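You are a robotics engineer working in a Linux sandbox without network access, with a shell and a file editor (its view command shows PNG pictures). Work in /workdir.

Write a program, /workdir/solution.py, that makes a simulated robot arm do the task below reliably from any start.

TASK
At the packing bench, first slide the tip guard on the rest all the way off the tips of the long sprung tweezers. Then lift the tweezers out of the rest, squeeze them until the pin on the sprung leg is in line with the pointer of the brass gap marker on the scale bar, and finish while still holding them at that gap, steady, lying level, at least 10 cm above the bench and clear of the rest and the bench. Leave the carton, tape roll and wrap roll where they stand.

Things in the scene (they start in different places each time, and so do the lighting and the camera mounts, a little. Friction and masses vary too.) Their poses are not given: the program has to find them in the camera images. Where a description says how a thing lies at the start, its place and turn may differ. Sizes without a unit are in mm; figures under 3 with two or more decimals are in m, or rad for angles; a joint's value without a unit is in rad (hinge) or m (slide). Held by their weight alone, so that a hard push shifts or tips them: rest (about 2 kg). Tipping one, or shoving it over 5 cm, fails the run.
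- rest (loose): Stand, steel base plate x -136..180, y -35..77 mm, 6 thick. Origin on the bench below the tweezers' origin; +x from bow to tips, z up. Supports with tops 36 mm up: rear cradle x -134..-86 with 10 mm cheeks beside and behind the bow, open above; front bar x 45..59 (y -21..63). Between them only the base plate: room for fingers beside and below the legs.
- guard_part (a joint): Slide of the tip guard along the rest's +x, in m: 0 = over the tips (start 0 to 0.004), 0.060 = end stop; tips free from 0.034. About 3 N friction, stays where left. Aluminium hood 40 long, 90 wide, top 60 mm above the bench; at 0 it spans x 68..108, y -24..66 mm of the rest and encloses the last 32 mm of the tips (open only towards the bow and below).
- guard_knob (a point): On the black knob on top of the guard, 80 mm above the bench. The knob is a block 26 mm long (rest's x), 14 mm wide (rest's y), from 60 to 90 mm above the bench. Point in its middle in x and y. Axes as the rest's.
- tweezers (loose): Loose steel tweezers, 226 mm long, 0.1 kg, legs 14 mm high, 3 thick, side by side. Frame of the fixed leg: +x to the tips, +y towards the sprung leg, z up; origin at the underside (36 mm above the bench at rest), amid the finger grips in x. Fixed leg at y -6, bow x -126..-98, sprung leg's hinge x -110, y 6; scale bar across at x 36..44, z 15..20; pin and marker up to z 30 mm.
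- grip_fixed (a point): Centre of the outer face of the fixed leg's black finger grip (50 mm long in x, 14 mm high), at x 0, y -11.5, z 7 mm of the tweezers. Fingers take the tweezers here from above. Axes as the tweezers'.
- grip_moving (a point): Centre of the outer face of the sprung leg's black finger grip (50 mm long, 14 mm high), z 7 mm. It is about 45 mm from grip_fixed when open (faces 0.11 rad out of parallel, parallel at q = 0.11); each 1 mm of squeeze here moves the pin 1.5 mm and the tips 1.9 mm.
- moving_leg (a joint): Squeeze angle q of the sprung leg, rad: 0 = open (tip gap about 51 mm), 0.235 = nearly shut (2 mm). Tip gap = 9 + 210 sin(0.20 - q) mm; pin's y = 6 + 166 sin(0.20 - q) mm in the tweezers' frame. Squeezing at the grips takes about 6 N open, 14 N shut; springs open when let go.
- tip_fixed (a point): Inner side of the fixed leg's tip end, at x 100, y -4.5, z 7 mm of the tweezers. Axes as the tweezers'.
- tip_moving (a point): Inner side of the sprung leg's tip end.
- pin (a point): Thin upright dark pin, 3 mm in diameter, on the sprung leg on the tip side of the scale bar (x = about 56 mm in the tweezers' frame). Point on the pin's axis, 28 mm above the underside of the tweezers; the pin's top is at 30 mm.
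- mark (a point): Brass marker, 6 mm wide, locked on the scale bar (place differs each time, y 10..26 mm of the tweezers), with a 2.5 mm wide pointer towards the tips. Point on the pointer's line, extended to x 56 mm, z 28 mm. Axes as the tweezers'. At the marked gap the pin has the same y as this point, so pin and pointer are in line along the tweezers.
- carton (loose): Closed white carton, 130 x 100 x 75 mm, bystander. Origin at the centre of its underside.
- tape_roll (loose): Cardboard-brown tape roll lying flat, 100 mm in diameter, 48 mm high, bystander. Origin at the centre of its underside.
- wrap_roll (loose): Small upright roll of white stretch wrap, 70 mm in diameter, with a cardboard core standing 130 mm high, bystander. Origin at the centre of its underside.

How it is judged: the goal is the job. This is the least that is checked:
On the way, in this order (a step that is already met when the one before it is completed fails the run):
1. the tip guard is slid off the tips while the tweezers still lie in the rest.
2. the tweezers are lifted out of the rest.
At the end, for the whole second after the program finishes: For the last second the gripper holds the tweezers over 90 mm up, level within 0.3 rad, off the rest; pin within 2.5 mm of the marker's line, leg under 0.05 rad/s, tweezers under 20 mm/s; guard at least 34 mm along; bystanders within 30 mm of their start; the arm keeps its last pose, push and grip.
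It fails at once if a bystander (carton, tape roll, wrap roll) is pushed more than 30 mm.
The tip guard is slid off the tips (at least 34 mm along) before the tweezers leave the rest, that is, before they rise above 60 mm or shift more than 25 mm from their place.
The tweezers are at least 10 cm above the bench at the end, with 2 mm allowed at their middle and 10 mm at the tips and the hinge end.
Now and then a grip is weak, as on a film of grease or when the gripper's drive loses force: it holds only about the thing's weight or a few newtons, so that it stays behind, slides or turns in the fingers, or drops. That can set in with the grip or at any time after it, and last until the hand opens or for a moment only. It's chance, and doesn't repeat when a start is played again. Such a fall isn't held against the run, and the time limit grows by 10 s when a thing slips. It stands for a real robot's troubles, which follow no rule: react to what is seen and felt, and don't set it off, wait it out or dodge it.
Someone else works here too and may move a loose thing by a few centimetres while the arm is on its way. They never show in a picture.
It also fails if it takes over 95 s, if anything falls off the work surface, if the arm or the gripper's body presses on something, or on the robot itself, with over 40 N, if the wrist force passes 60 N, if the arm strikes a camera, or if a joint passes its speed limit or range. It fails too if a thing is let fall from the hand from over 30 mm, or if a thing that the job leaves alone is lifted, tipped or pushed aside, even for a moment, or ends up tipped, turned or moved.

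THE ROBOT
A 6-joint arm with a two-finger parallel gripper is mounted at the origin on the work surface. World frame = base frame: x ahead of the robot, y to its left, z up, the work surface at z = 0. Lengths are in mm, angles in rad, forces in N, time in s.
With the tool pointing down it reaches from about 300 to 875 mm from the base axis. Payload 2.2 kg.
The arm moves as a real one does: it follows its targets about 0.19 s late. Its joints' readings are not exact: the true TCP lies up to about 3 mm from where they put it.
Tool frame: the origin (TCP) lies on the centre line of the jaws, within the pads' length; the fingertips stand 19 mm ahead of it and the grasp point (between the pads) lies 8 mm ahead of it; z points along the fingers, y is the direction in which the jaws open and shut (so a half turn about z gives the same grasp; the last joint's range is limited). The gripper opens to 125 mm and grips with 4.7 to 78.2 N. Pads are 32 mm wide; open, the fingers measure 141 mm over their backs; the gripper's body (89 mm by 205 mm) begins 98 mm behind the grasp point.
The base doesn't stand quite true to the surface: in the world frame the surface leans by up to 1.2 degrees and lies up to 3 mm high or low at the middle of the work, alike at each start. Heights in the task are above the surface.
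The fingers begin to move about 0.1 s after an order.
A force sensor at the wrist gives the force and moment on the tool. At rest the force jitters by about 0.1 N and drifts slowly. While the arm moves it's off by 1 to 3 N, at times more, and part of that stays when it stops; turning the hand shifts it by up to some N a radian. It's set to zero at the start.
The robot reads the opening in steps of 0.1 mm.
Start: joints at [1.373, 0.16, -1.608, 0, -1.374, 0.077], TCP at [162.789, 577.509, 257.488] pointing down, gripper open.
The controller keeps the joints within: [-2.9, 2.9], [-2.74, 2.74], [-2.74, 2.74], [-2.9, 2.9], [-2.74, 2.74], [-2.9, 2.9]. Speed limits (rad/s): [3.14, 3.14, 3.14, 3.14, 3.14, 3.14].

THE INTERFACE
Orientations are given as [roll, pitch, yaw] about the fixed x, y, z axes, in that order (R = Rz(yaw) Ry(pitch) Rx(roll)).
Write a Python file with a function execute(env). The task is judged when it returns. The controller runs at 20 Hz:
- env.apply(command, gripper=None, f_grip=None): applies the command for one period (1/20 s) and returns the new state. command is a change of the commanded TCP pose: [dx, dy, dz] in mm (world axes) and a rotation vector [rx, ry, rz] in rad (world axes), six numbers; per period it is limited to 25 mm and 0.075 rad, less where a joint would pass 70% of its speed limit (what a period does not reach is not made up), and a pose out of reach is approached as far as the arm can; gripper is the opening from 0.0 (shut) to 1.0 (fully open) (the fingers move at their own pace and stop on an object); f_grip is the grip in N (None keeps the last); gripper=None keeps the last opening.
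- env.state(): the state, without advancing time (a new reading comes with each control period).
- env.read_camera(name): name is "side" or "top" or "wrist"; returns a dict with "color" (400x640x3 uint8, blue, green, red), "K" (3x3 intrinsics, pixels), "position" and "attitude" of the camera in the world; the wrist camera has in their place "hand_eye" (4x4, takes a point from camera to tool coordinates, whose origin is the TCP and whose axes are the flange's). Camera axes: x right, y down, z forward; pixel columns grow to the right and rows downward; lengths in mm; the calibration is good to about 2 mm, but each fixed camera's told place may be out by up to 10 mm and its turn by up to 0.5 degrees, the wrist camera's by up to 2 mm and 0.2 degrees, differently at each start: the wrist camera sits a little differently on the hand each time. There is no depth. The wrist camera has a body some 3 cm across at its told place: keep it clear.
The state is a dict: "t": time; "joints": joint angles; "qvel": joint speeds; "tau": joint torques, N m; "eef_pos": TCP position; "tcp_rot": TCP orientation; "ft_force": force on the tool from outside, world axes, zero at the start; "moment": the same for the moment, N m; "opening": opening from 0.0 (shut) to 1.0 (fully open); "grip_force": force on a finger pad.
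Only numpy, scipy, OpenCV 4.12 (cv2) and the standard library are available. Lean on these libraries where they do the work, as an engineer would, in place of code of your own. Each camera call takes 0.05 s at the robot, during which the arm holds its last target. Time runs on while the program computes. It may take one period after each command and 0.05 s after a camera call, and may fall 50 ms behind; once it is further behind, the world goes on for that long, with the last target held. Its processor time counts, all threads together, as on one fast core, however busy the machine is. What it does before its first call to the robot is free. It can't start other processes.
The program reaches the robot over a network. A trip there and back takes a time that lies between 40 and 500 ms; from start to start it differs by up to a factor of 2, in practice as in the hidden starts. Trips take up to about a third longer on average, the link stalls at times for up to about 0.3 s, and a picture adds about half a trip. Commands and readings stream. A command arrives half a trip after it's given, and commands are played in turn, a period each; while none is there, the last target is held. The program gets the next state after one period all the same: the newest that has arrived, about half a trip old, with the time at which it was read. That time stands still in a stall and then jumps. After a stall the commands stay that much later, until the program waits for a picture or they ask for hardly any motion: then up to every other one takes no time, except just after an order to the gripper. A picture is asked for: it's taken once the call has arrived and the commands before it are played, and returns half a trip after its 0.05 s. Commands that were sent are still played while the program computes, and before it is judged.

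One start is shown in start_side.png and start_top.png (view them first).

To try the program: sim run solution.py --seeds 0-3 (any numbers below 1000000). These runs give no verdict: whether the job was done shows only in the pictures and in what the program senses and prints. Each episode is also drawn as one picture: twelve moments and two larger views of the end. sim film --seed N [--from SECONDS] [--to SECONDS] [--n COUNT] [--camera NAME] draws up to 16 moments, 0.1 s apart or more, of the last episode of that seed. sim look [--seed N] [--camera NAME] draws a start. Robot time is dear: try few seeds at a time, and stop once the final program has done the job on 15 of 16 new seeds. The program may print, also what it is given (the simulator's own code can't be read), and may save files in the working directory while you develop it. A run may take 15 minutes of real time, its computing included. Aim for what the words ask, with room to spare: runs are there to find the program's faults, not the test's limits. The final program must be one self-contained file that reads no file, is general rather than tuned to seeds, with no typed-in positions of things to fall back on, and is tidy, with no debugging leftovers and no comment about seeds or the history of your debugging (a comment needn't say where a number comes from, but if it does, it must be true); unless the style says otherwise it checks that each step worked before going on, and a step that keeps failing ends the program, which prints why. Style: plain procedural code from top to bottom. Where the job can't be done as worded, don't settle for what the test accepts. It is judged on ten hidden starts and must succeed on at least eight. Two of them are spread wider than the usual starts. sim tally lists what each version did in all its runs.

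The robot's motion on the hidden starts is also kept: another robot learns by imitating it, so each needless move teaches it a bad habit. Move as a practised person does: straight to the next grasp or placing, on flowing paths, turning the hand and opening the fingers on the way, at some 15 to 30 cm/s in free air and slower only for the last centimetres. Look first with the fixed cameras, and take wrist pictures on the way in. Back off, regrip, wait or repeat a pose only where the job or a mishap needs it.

View /workdir/start_side.png

View /workdir/start_top.png

```bash
cd /workdir; ls -la; sim --help; sim run --help; sim look --help; sim film --help; python3 -V; nproc
```

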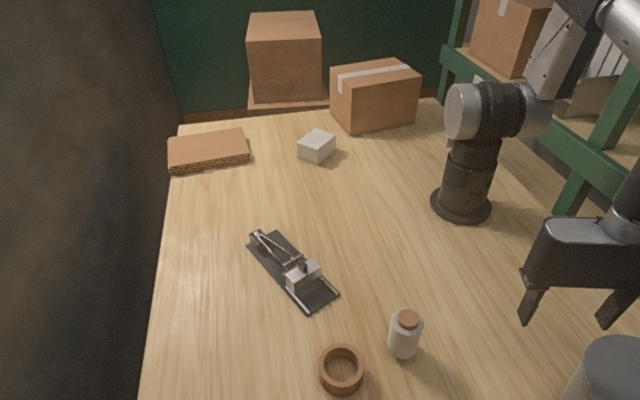

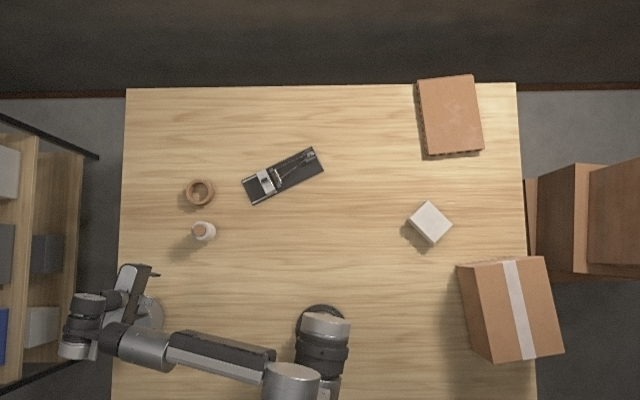

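```text
total 668
drwxr-xr-x  3 agent agent   4096 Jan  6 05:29 .
drwxr-xr-x 23 root  root    4096 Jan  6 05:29 ..
drwxr-xr-x  2 agent agent   4096 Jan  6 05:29 pics
-rw-r--r--  1 agent agent 328012 Jan  1  1970 start_side.png
-rw-r--r--  1 agent agent 339741 Jan  1  1970 start_top.png
usage: sim [-h] {run,look,film,tally} ...

positional arguments:
  {run,look,film,tally}

options:
  -h, --help            show this help message and exit
usage: sim run [-h] [--seeds SEEDS] [--film] program

positional arguments:
  program

options:
  -h, --help     show this help message and exit
  --seeds SEEDS
  --film
usage: sim look [-h] [--seed SEED] [--camera CAMERA]

options:
  -h, --help       show this help message and exit
  --seed SEED
  --camera CAMERA
usage: sim film [-h] [--seed SEED] [--from START] [--to STOP] [--n N]
                [--camera CAMERA]

options:
  -h, --help       show this help message and exit
  --seed SEED
  --from START
  --to STOP
  --n N
  --camera CAMERA
Python 3.13.15
4
```

```bash
cd /workdir; for s in 0 1 2 3 4 5; do sim look --seed $s; done; sim look --seed 0 --camera wrist; ls pics; sim tally; python3 -c "import cv2, scipy, numpy; print(cv2.__version__, scipy.__version__, numpy.__version__)"; python3 -c "import matplotlib"
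```

```text
picture: /workdir/pics/look_1.png
picture: /workdir/pics/look_2.png
picture: /workdir/pics/look_3.png
picture: /workdir/pics/look_4.png
picture: /workdir/pics/look_5.png
picture: /workdir/pics/look_6.png
picture: /workdir/pics/look_7.png
look_1.png
look_2.png
look_3.png
look_4.png
look_5.png
look_6.png
look_7.png
no runs yet
4.12.0 1.16.1 2.3.5
Traceback (most recent call last):
  File "<string>", line 1, in <module>
    import matplotlib
ModuleNotFoundError: No module named 'matplotlib'
```

```bash
cd /workdir; python3 -c "
import cv2,numpy as np
ims=[cv2.imread(f'pics/look_{i}.png') for i in range(1,8)]
print([i.shape for i in ims])
"
```

View /workdir/pics/look_1.png

View /workdir/pics/look_7.png

```text
[(400, 640, 3), (400, 640, 3), (400, 640, 3), (400, 640, 3), (400, 640, 3), (400, 640, 3), (400, 640, 3)]
```

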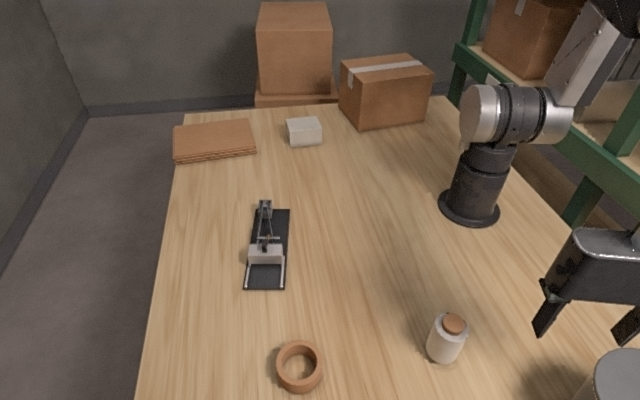

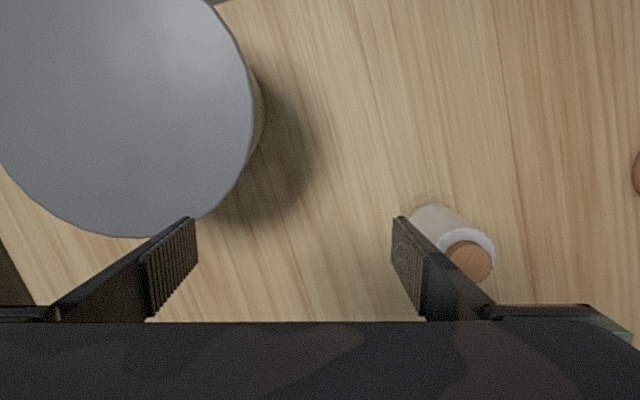

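```bash
cd /workdir; for s in 0 1 2 3 4 5 6 7 8 9 10 11; do sim look --seed $s --camera top; done >/dev/null; python3 -c "
import cv2,numpy as np
ims=[cv2.imread(f'pics/look_{i}.png') for i in range(8,20)]
cv2.imwrite('m.png',np.vstack([np.hstack(ims[i:i+3]) for i in range(0,12,3)]))
ims=[cv2.imread(f'pics/look_{i}.png') for i in range(1,7)]
cv2.imwrite('m2.png',np.vstack([np.hstack(ims[i:i+3]) for i in range(0,6,3)]))
"
```

View /workdir/m.png

View /workdir/m2.png

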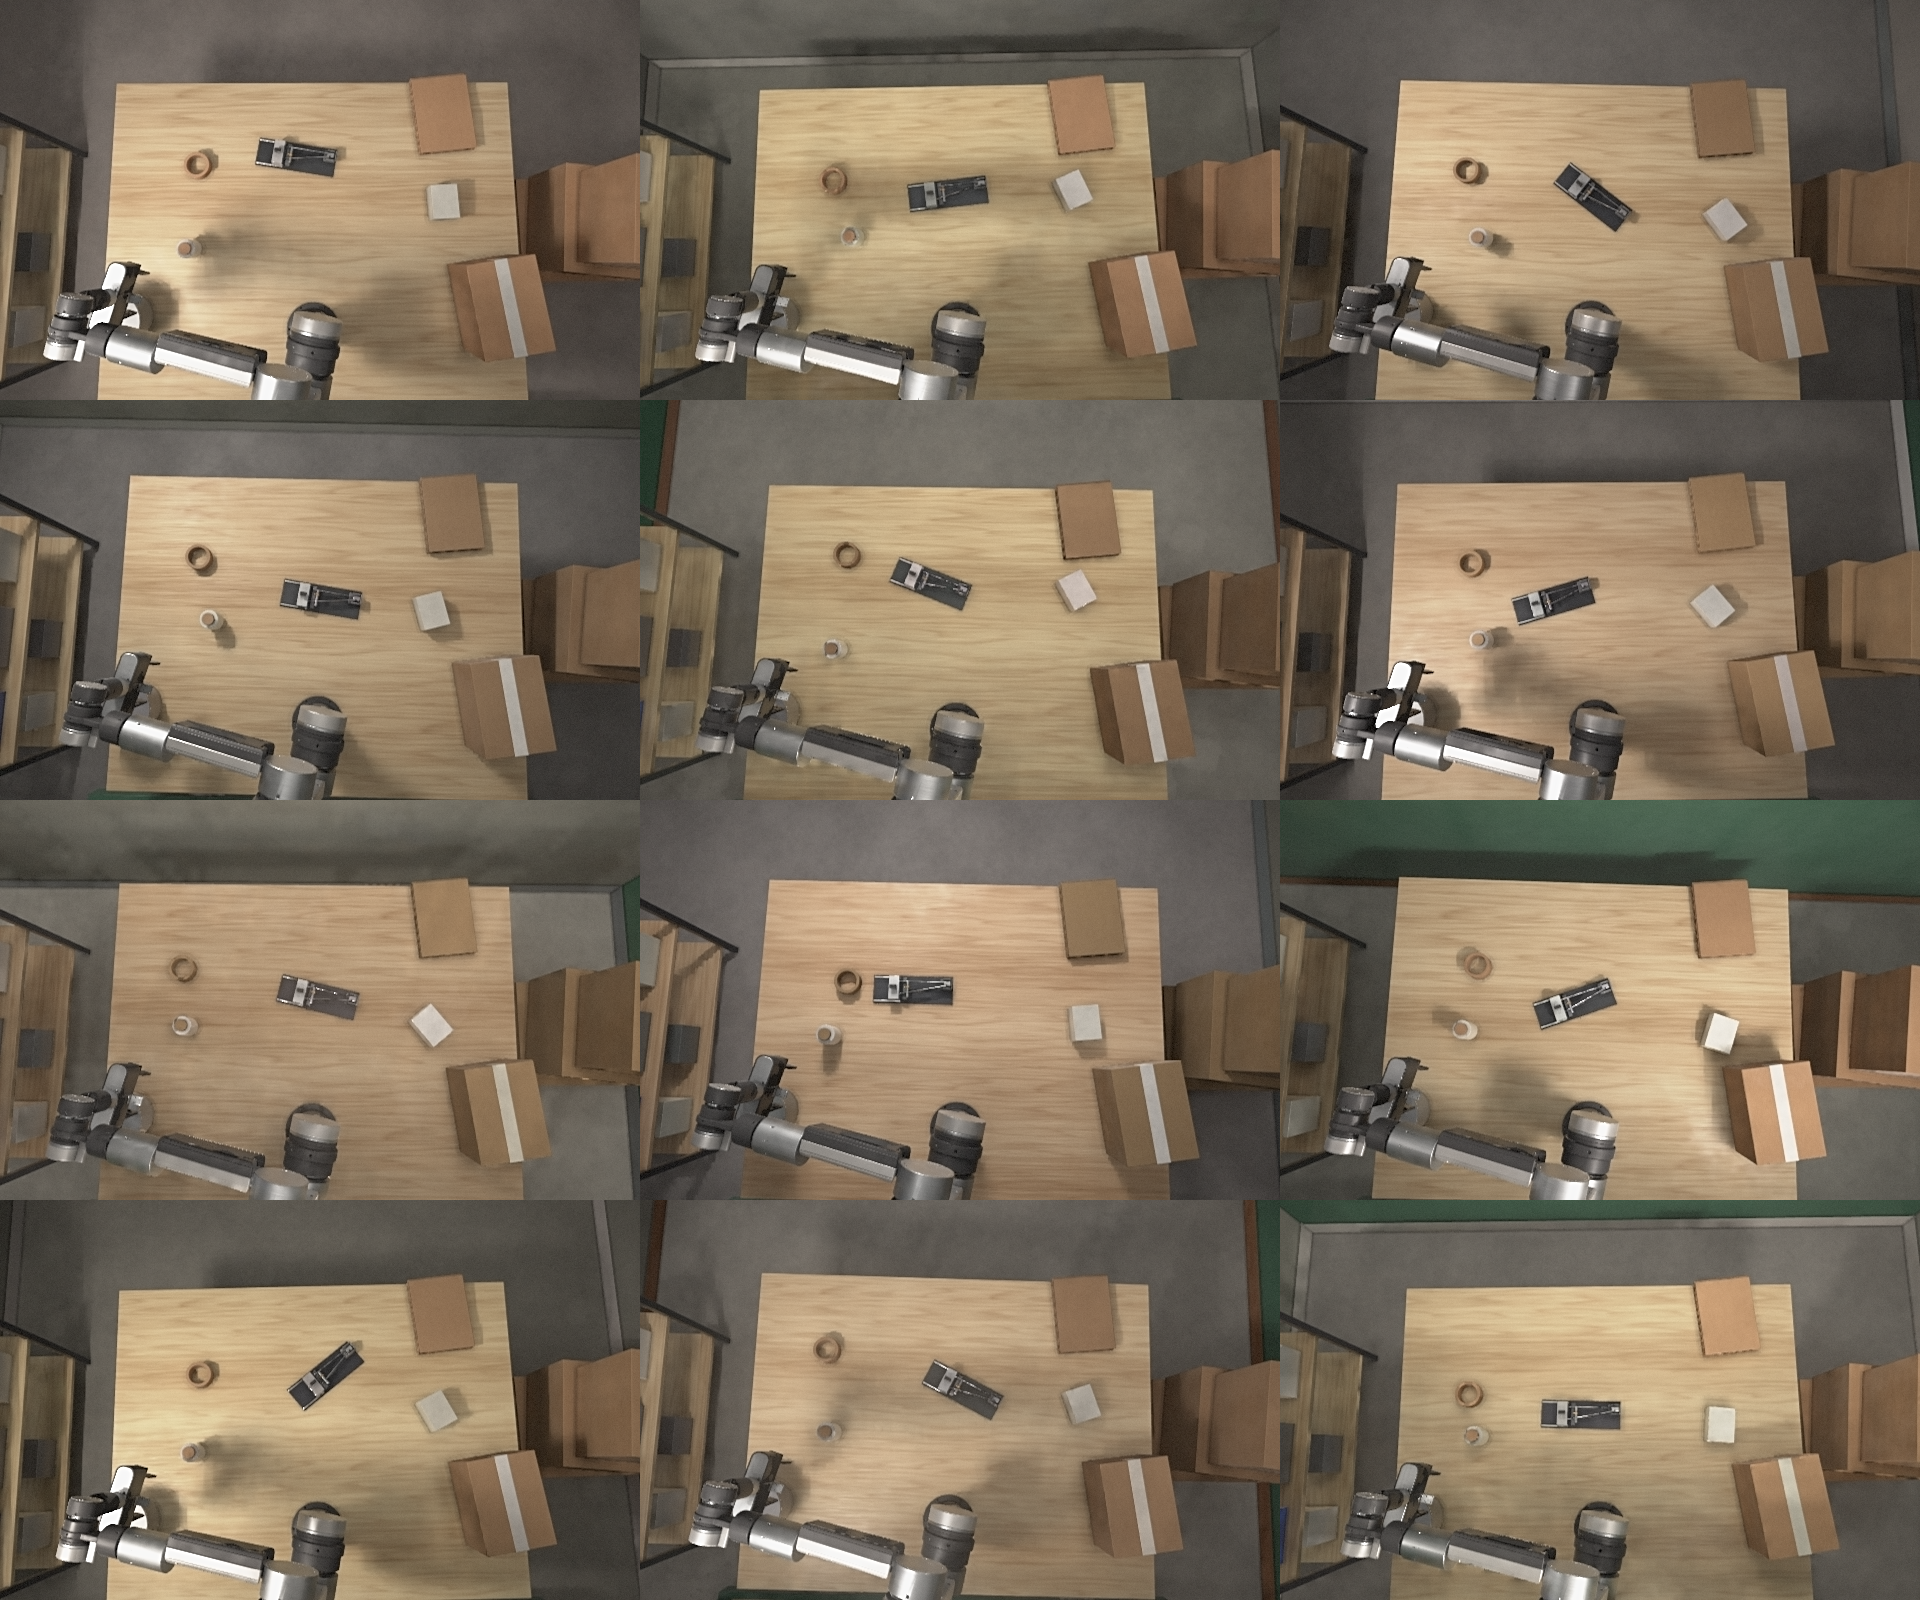

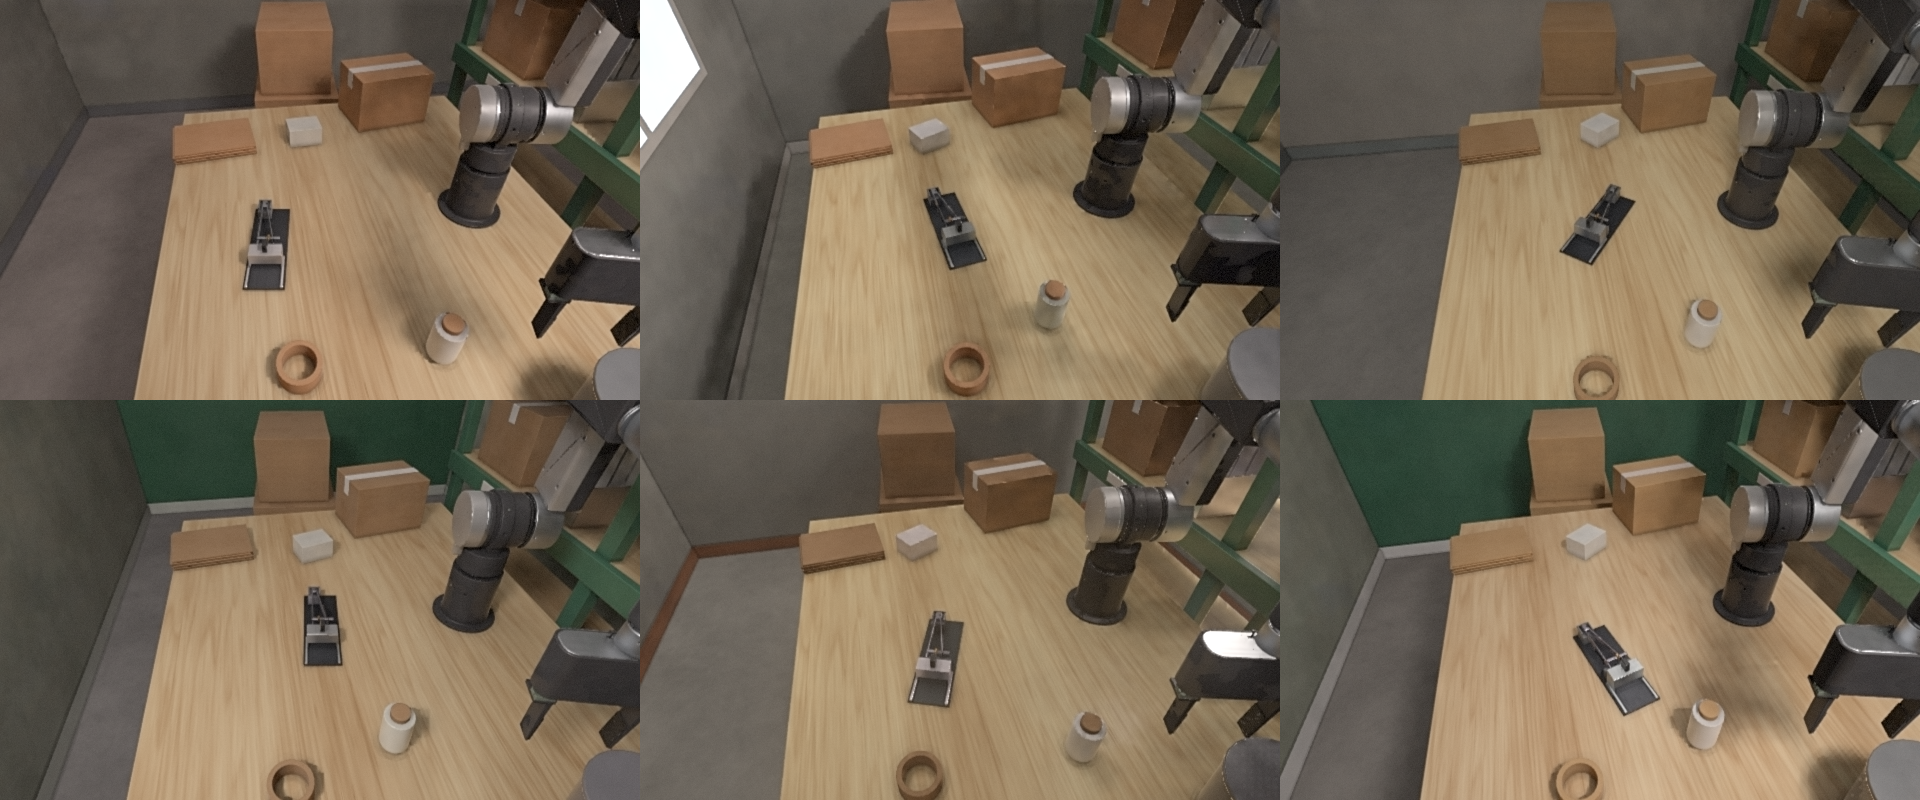

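```bash
cd /workdir; mkdir -p d; cat > p0.py <<'E'
import numpy as np, pickle, time
def execute(env):
    s=env.state(); print(s)
    out={'s':s}
    for n in ('top','side','wrist'):
        c=env.read_camera(n); out[n]=c
        print(n,{k:v for k,v in c.items() if k!='color'}, env.state()['t'])
    pickle.dump(out,open('d/p0_%d.pkl'%int(time.time()*1000),'wb'))
E
sim run p0.py --seeds 0; ls d
```

```text
seed 0: ran (2.85 s)
  peaks (forces smoothed over 0.04 s; joint_speed as a share of its limit): {'wrist_N': 0.12, 'joint_speed': 0.0}
  printed:
    {'t': 0.0, 'joints': array([ 1.3727986 ,  0.16012549, -1.61811648,  0.00246677, -1.3734839 ,
            0.07668172]), 'qvel': array([ 0.00078166,  0.00015381, -0.00179031, -0.00018525, -0.00056972,
           -0.00025082]), 'tau': array([-2.24031121e-01, -4.38491637e+01,  3.02534275e+01, -1.86451886e+00,
           -1.13901318e-01,  2.51571936e-03]), 'eef_pos': array([160.87180206, 572.85656189, 251.84220989]), 'tcp_rot': array([-3.13996208,  0.01028895,  1.29562944]), 'ft_force': array([0., 0., 0.]), 'moment': array([-6.94845687e-05, -9.77670080e-04,  5.91402799e-04]), 'grip_force': 0.0, 'opening': 0.9999840051183622}
    top {'K': array([[445.51841894,   0.        , 315.64847833],
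           [  0.        , 445.51841894, 194.92247239],
           [  0.        ,   0.        ,   1.        ]]), 'position': array([ 285.14194707,   -1.79326212, 1741.50519067]), 'attitude': array([-3.01015868, -0.00437927, -1.58095472])} 0.375
    side {'K': array([[379.08431554,   0.        , 316.37277929],
           [  0.        , 379.08431554, 203.25651164],
           [  0.        ,   0.        ,   1.        ]]), 'position': array([670.00661164, 832.56655333, 821.70049828]), 'attitude': array([-2.29050886, -0.02398436,  2.96900428])} 0.8833
    wrist {'K': array([[334.86398818,   0.        , 316.97313773],
           [  0.        , 334.86398818, 197.61978001],
           [  0.        ,   0.        ,   1.        ]]), 'hand_eye': array([[ 4.12020081e-04, -9.72357666e-01, -2.33496037e-01,
             7.62869584e+01],
           [ 9.99999754e-01,  2.68018070e-04,  6.48450212e-04,
             1.61275787e+01],
           [-5.67944378e-04, -2.33496247e-01,  9.72357537e-01,
            -1.86363001e+02],
           [ 0.00000000e+00,  0.00000000e+00,  0.00000000e+00,
             1.00000000e+00]])} 1.4
1 run
p0_1799213439905.pkl
```

```bash
cd /workdir; cat > p1.py <<'E'
import numpy as np, pickle, time, cv2
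from scipy.spatial.transform import Rotation as Rot
def find_rest(c):
    R=Rot.from_euler('xyz',c['attitude']).as_matrix(); p=c['position']; K=c['K']
    S=4.; x0,y0=200,-500
    H=K@R.T@np.array([[S,0,x0-p[0]],[0,S,y0-p[1]],[0,0,10-p[2]]])
    im=cv2.warpPerspective(c['color'],H,(160,250),flags=cv2.INTER_LINEAR|cv2.WARP_INVERSE_MAP).astype(np.float32)
    sat=(im[...,2]-im[...,0])/(im[...,2]+im[...,0]+1)
    m=(sat<0.5*np.median(sat)).astype(np.uint8)
    n,l,st,_=cv2.connectedComponentsWithStats(cv2.morphologyEx(m,cv2.MORPH_CLOSE,np.ones((3,3))))
    best=None
    for i in range(1,n):
        (cx,cy),(w,h),a=cv2.minAreaRect(np.argwhere(l==i)[:,::-1].astype(np.float32))
        if w<h: w,h,a=h,w,a+90
        e=abs(w*S-316)+abs(h*S-112)
        if best is None or e<best[0]: best=(e,cx*S+x0,cy*S+y0,np.radians(a)%np.pi)
    e,x,y,a=best
    Rr=Rot.from_euler('z',a).as_matrix()
    return np.array([x,y,0])-Rr@[22,21,0],a,e
def execute(env):
    log=[];pics=[]
    s=env.state()
    cmd=[s['eef_pos'].copy(),Rot.from_euler('xyz',s['tcp_rot'])]
    def pic(n,tag):
        a=env.state();c=env.read_camera(n); b=env.state(); pics.append((tag,n,c,a,b)); return c
    def step(d,g=None,f=None):
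        s=env.apply(d,g,f); log.append((cmd[0].copy(),g,s)); return s
    def move(p,yaw,T,g=None):
        R=Rot.from_euler('xyz',[np.pi,0,yaw]); dp=p-cmd[0]; dr=(R*cmd[1].inv()).as_rotvec()
        u=np.linspace(0,1,int(T*20)+1); u=u**3*(10-15*u+6*u*u)
        for k in np.diff(u):
            cmd[0]=cmd[0]+dp*k
            step(np.r_[dp*k,dr*k],g)
        cmd[1]=R
    def wait(T,g=None,f=None):
        for _ in range(int(T*20)): step(np.zeros(6),g,f)
    o,a,e=find_rest(pic('top','top')); print(o,a,e)
    pic('side','side')
    Rr=Rot.from_euler('z',a).as_matrix()
    W=lambda *p:o+Rr@np.array(p,float)
    move(W(20,21,230),a,2.8,0.5); pic('wrist','a0'); pic('wrist','a1'); wait(.5); pic('wrist','a2')
    move(W(40,21,160),a,1); wait(.5); pic('wrist','b')
    move(W(88,21,130),a,1); wait(.5); pic('wrist','c')
    move(W(0,11,125),a,1); wait(.5); pic('wrist','d')
    move(W(-80,11,125),a,1); wait(.5); pic('wrist','e')
    pickle.dump((log,pics,o,a),open('d/p1_%d.pkl'%int(time.time()*1000),'wb'))
E
sim run p1.py --seeds 0-1; cat > show.py <<'E'
import pickle,sys,cv2,numpy as np,glob
np.set_printoptions(precision=3,suppress=True,linewidth=170)
for j,f in enumerate(sorted(glob.glob('d/p1_*'))):
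    log,pics,o,a=pickle.load(open(f,'rb'))
    for tag,n,c,s0,s1 in pics:
        print(tag,s0['t'],s1['t'],s0['eef_pos'],s1['eef_pos'],s1['tcp_rot'],s1['ft_force'])
        cv2.imwrite(f'd/{j}_{tag}.png',c['color'])
    ims=[c['color'] for tag,n,c,_,_ in pics if n=='wrist'][1:]
    cv2.imwrite(f'm{j}.png',np.vstack([np.hstack(ims[i:i+3]) for i in (0,3)]))
    if j==0:
      for c,g,s in log[::2]: print(round(s['t'],2),c,s['eef_pos'],s['ft_force'],round(s['opening'],3))
E
python3 show.py
```

```text
seed 0: ran (15.41 s)
  peaks (forces smoothed over 0.04 s; joint_speed as a share of its limit): {'wrist_N': 1.1, 'joint_speed': 0.31}
  printed:
    [688.80164561  39.08882694   0.        ] 1.4114447513894604 12.827590942382812
seed 1: ran (14.93 s)
  peaks (forces smoothed over 0.04 s; joint_speed as a share of its limit): {'wrist_N': 1.07, 'joint_speed': 0.36}
  printed:
    [534.60046637  20.4139341    0.        ] 1.6790669328526078 20.57367706298828
seed 0 drawn, picture: /workdir/pics/film_3_0.png
seed 1 drawn, picture: /workdir/pics/film_3_1.png
2 run
top 0.0 0.375 [160.872 572.857 251.842] [160.903 572.848 251.845] [-3.14   0.01   1.296] [-0.052 -0.119  0.208]
side 0.375 0.8833 [160.903 572.848 251.845] [160.907 572.852 251.844] [-3.14   0.01   1.296] [-0.044 -0.16  -0.023]
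a0 3.6833 4.2333 [647.688  89.212 235.376] [672.595  67.712 235.8  ] [ 3.14  -0.01   1.413] [-0.496  0.1    0.076]
a1 4.2333 4.7417 [672.595  67.712 235.8  ] [673.118  66.888 235.651] [ 3.14  -0.01   1.412] [-0.798  0.152 -0.015]
a2 5.2417 5.7667 [673.159  66.813 235.641] [673.158  66.819 235.645] [ 3.14  -0.01   1.412] [-0.736  0.196 -0.232]
b 7.2667 7.8 [676.44   86.412 166.762] [676.379  86.588 165.75 ] [ 3.14  -0.01   1.412] [-0.205  0.416 -0.067]
c 9.2917 9.8667 [683.756 133.391 136.042] [683.975 133.903 135.695] [ 3.14  -0.01   1.412] [-0.677 -0.112  0.004]
d 11.3667 11.9167 [680.039  46.368 130.795] [679.877  45.603 130.655] [ 3.14  -0.01   1.412] [-0.369  0.179  0.021]
e 13.4167 13.95 [667.371 -32.475 130.653] [667.183 -33.308 130.638] [ 3.14  -0.01   1.412] [-1.082  0.396  0.182]
0.93 [160.9   572.828 251.841] [160.894 572.846 251.842] [-0.002 -0.108 -0.275] 1.0
1.03 [161.595 572.133 251.811] [160.92  572.836 251.824] [ 0.095 -0.125  0.016] 1.0
1.12 [164.035 569.691 251.707] [160.894 572.843 251.83 ] [-0.017 -0.025 -0.07 ] 1.0
1.22 [169.064 564.659 251.492] [160.907 572.843 251.836] [ 0.057 -0.126 -0.084] 1.0
1.32 [177.279 556.439 251.14 ] [160.893 572.851 251.845] [ 0.081 -0.226 -0.133] 0.975
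1.42 [189.051 544.659 250.636] [160.893 572.817 251.921] [ 0.005 -0.059 -0.308] 0.813
1.53 [204.552 529.149 249.973] [161.709 572.73  252.988] [-0.93   0.497 -0.542] 0.569
1.63 [223.769 509.92  249.15 ] [165.394 572.017 255.608] [-0.24   0.704  0.997] 0.508
1.73 [246.531 487.144 248.176] [170.788 568.598 257.095] [-0.103  1.597 -0.011] 0.502
1.83 [272.527 461.132 247.064] [180.045 559.533 256.593] [-0.685  0.949 -0.038] 0.5
1.93 [301.329 432.311 245.831] [191.135 548.861 256.255] [ 0.901  1.063 -0.08 ] 0.5
2.03 [332.414 401.207 244.501] [207.119 533.324 255.878] [0.52  1.474 0.318] 0.5
2.13 [365.183 368.418 243.098] [225.737 515.017 255.284] [-1.433  0.977  0.991] 0.5
2.23 [398.983 334.597 241.652] [248.034 493.049 254.573] [-0.818  1.498  0.693] 0.5
2.32 [433.13  300.428 240.19 ] [269.201 472.213 253.871] [-1.532  2.776  2.597] 0.5
2.43 [466.93  266.606 238.744] [302.198 439.692 252.712] [ 0.242  1.045 -1.761] 0.5
2.53 [499.699 233.817 237.341] [333.014 409.231 251.56 ] [-4.414 -0.064  0.489] 0.5
2.63 [530.784 202.713 236.011] [365.501 376.991 250.288] [-0.506 -0.136 -0.038] 0.5
2.73 [559.586 173.893 234.778] [398.841 343.209 248.993] [ 1.489  1.873 -2.157] 0.5
2.82 [585.582 147.88  233.666] [426.03  314.438 246.922] [-0.057  0.934 -0.568] 0.5
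2.93 [608.344 125.104 232.692] [464.962 275.236 245.251] [0.013 1.197 0.5  ] 0.5
3.03 [627.561 105.875 231.869] [497.29  242.464 243.774] [ 0.631 -1.487  3.128] 0.5
3.13 [643.062  90.365 231.206] [528.034 211.184 242.269] [-0.543  0.025  0.116] 0.5
3.23 [654.834  78.585 230.702] [554.731 184.486 240.897] [-0.339 -2.378  0.488] 0.5
3.33 [663.049  70.365 230.351] [581.427 157.852 239.496] [ 1.944 -2.335 -0.61 ] 0.5
3.42 [668.078  65.333 230.135] [604.393 134.067 238.139] [-1.049 -0.459  1.102] 0.5
3.53 [670.518  62.891 230.031] [625.478 112.237 236.832] [ 1.22  -0.35  -1.953] 0.5
3.63 [671.213  62.196 230.001] [641.195  95.951 235.818] [-1.142 -0.667 -2.027] 0.5
4.79 [671.241  62.168 230.   ] [673.122  66.855 235.652] [-0.771  0.095 -0.086] 0.5
4.9 [671.241  62.168 230.   ] [673.141  66.826 235.644] [-0.666  0.272 -0.084] 0.5
5.0 [671.241  62.168 230.   ] [673.148  66.815 235.642] [-0.804  0.26   0.033] 0.5
5.08 [671.241  62.168 230.   ] [673.152  66.825 235.641] [-0.73   0.188 -0.016] 0.5
5.2 [671.241  62.168 230.   ] [673.155  66.817 235.651] [-0.867  0.225 -0.213] 0.5
5.82 [671.245  62.191 229.919] [673.156  66.818 235.639] [-0.591  0.323 -0.033] 0.5
5.9 [671.326  62.693 228.137] [673.155  66.804 235.634] [-0.767  0.213 -0.034] 0.5
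6.01 [671.57   64.212 222.754] [673.16   66.816 235.642] [-0.839  0.256 -0.049] 0.5
6.11 [671.988  66.811 213.538] [673.159  66.825 235.646] [-0.774  0.1    0.058] 0.5
6.22 [672.533  70.202 201.519] [673.155  66.814 235.641] [-0.841  0.163 -0.064] 0.5
6.32 [673.124  73.88  188.481] [673.197  66.827 235.544] [-0.859  0.036  0.244] 0.5
6.42 [673.669  77.27  176.462] [674.13   66.938 234.265] [-1.333  0.353  0.315] 0.5
6.51 [674.086  79.87  167.246] [674.957  67.665 229.455] [-2.126 -0.868  0.66 ] 0.5
6.62 [674.33   81.389 161.863] [674.546  70.712 218.547] [-0.895  0.409  0.329] 0.5
6.7 [674.411  81.891 160.081] [674.461  73.549 208.909] [ 0.974 -0.176  1.082] 0.5
6.82 [674.415  81.914 160.   ] [674.949  77.973 194.821] [-0.242 -0.378 -0.247] 0.5
6.91 [674.415  81.914 160.   ] [675.071  81.202 184.08 ] [-1.536  0.819  0.569] 0.5
7.02 [674.415  81.914 160.   ] [675.328  84.028 174.233] [-0.826  0.111 -0.253] 0.5
7.12 [674.415  81.914 160.   ] [675.703  85.614 168.987] [-0.941  0.798  0.018] 0.5
7.22 [674.415  81.914 160.   ] [676.179  86.275 167.004] [-0.741  0.606 -0.251] 0.5
7.85 [674.424  81.969 159.965] [676.37   86.598 165.719] [-0.345  0.227 -0.041] 0.5
7.96 [674.618  83.175 159.202] [676.344  86.595 165.673] [-0.375  0.239  0.009] 0.5
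8.05 [675.203  86.82  156.895] [676.334  86.605 165.655] [-0.263  0.434 -0.117] 0.5
8.15 [676.206  93.059 152.945] [676.336  86.602 165.651] [-0.311  0.401  0.062] 0.5
8.24 [677.514 101.197 147.794] [676.331  86.608 165.643] [-0.356  0.282  0.143] 0.5
8.35 [678.932 110.024 142.206] [676.335  86.753 165.526] [-0.798 -0.335  0.556] 0.5
8.45 [680.24  118.161 137.055] [676.542  88.011 164.563] [-1.118 -0.247  0.722] 0.5
8.56 [681.243 124.4   133.105] [676.529  91.699 161.485] [-0.652 -0.765  0.434] 0.5
8.66 [681.829 128.045 130.798] [676.96   97.649 157.112] [-0.765 -1.858 -0.885] 0.5
8.76 [682.023 129.251 130.035] [678.711 105.571 152.71 ] [0.997 0.441 0.347] 0.5
8.85 [682.031 129.306 130.   ] [680.152 113.456 148.12 ] [-1.534  0.628 -0.827] 0.5
8.95 [682.031 129.306 130.   ] [681.378 121.412 143.155] [-2.266 -0.582 -0.637] 0.5
9.05 [682.031 129.306 130.   ] [682.375 127.667 139.284] [-1.37  -0.235  0.046] 0.5
9.15 [682.031 129.306 130.   ] [683.092 131.535 136.96 ] [-0.249  0.501  0.092] 0.5
9.25 [682.031 129.306 130.   ] [683.6   133.161 136.117] [-0.689  0.25   0.227] 0.5
9.92 [682.027 129.204 129.994] [683.959 133.922 135.662] [-0.648 -0.03   0.136] 0.5
10.02 [681.923 126.952 129.867] [683.964 133.955 135.668] [-0.831 -0.136  0.295] 0.5
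10.12 [681.608 120.148 129.482] [683.946 133.975 135.654] [-0.615  0.012  0.115] 0.5
10.22 [681.069 108.5   128.824] [683.95  133.982 135.653] [-0.685  0.014  0.349] 0.5
10.32 [680.367  93.309 127.966] [683.958 133.973 135.657] [-0.702 -0.03   0.351] 0.5
10.43 [679.605  76.831 127.034] [684.053 133.998 135.658] [-0.478 -0.007  0.338] 0.5
10.53 [678.903  61.64  126.176] [684.557 132.15  135.62 ] [-0.366  1.107  0.576] 0.5
10.61 [678.364  49.993 125.518] [684.192 125.712 135.239] [-0.266 -0.066  0.089] 0.5
10.72 [678.05   43.189 125.133] [683.201 111.46  134.297] [0.18  0.134 0.492] 0.5
10.82 [677.946  40.937 125.006] [682.599  97.25  133.662] [-1.217 -1.395  0.036] 0.5
10.93 [677.941  40.834 125.   ] [681.82   79.735 132.802] [-0.082 -1.461 -0.503] 0.5
11.03 [677.941  40.834 125.   ] [681.112  65.343 132.003] [-0.263 -1.539  0.762] 0.5
11.12 [677.941  40.834 125.   ] [680.566  55.045 131.39 ] [-1.301 -0.882  0.136] 0.5
11.21 [677.941  40.834 125.   ] [680.267  49.673 131.044] [-1.085  0.357 -0.591] 0.5
11.32 [677.941  40.834 125.   ] [680.071  46.65  130.816] [-1.257 -0.252 -0.105] 0.5
11.97 [677.926  40.743 125.   ] [679.867  45.569 130.647] [-0.547  0.369 -0.1  ] 0.5
12.07 [677.603  38.732 125.   ] [679.874  45.514 130.65 ] [-0.337  0.066 -0.071] 0.5
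12.16 [676.627  32.658 125.   ] [679.863  45.491 130.641] [-0.544  0.419 -0.14 ] 0.5
12.27 [674.956  22.259 125.   ] [679.873  45.485 130.643] [-0.597  0.004 -0.09 ] 0.5
12.37 [672.776   8.697 125.   ] [679.854  45.458 130.645] [-0.383  0.401 -0.127] 0.5
12.47 [670.412  -6.015 125.   ] [679.67   44.852 130.631] [-0.781  1.111  0.119] 0.5
12.55 [668.232 -19.577 125.   ] [679.418  43.    130.617] [-0.531  1.422  0.534] 0.5
12.65 [666.561 -29.976 125.   ] [678.514  37.44  130.62 ] [-0.43   1.224  0.409] 0.5
12.77 [665.585 -36.05  125.   ] [676.693  25.686 130.672] [-1.297  0.7    0.258] 0.5
12.87 [665.261 -38.061 125.   ] [674.664  12.378 130.742] [-1.151  0.318 -0.082] 0.5
12.96 [665.247 -38.152 125.   ] [672.644  -0.684 130.792] [-0.38  -0.313  1.124] 0.5
13.07 [665.247 -38.152 125.   ] [670.413 -14.769 130.805] [-0.031  0.375  0.09 ] 0.5
13.16 [665.247 -38.152 125.   ] [668.911 -23.888 130.769] [-0.213 -0.46   0.564] 0.5
13.25 [665.247 -38.152 125.   ] [667.964 -29.571 130.742] [-0.728 -0.382  0.   ] 0.5
13.36 [665.247 -38.152 125.   ] [667.456 -32.112 130.666] [-0.676 -0.091 -0.039] 0.5
top 0.0 0.3167 [160.869 572.852 251.832] [160.891 572.852 251.837] [-3.14   0.01   1.296] [-0.026  0.061  0.123]
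side 0.3167 0.7833 [160.891 572.852 251.837] [160.897 572.843 251.835] [-3.14   0.01   1.296] [ 0.023  0.044 -0.075]
a0 3.6 4.0833 [497.495  62.85  236.787] [512.841  43.317 235.741] [ 3.14 -0.01  1.68] [ 0.98   1.232 -0.038]
a1 4.0833 4.55 [512.841  43.317 235.741] [513.428  42.784 235.663] [ 3.14 -0.01  1.68] [ 0.982  1.251 -0.218]
a2 5.0417 5.5333 [513.474  42.679 235.641] [513.475  42.681 235.648] [ 3.14  -0.01   1.679] [0.973 1.19  0.003]
b 7.0333 7.525 [511.656  62.444 166.59 ] [511.396  62.523 165.747] [ 3.14  -0.01   1.679] [ 0.905  1.031 -0.042]
c 9.0167 9.5083 [506.271 109.895 136.037] [506.155 110.269 135.687] [ 3.14  -0.01   1.679] [ 1.048  0.979 -0.023]
d 11.0167 11.4917 [525.414  24.555 130.688] [525.575  24.007 130.673] [ 3.14 -0.01  1.68] [ 1.273  1.093 -0.259]
e 12.975 13.5 [534.182 -54.707 130.608] [534.241 -55.494 130.661] [ 3.14 -0.01  1.68] [1.097 1.164 0.21 ]
```

View /workdir/m0.png

View /workdir/m1.png

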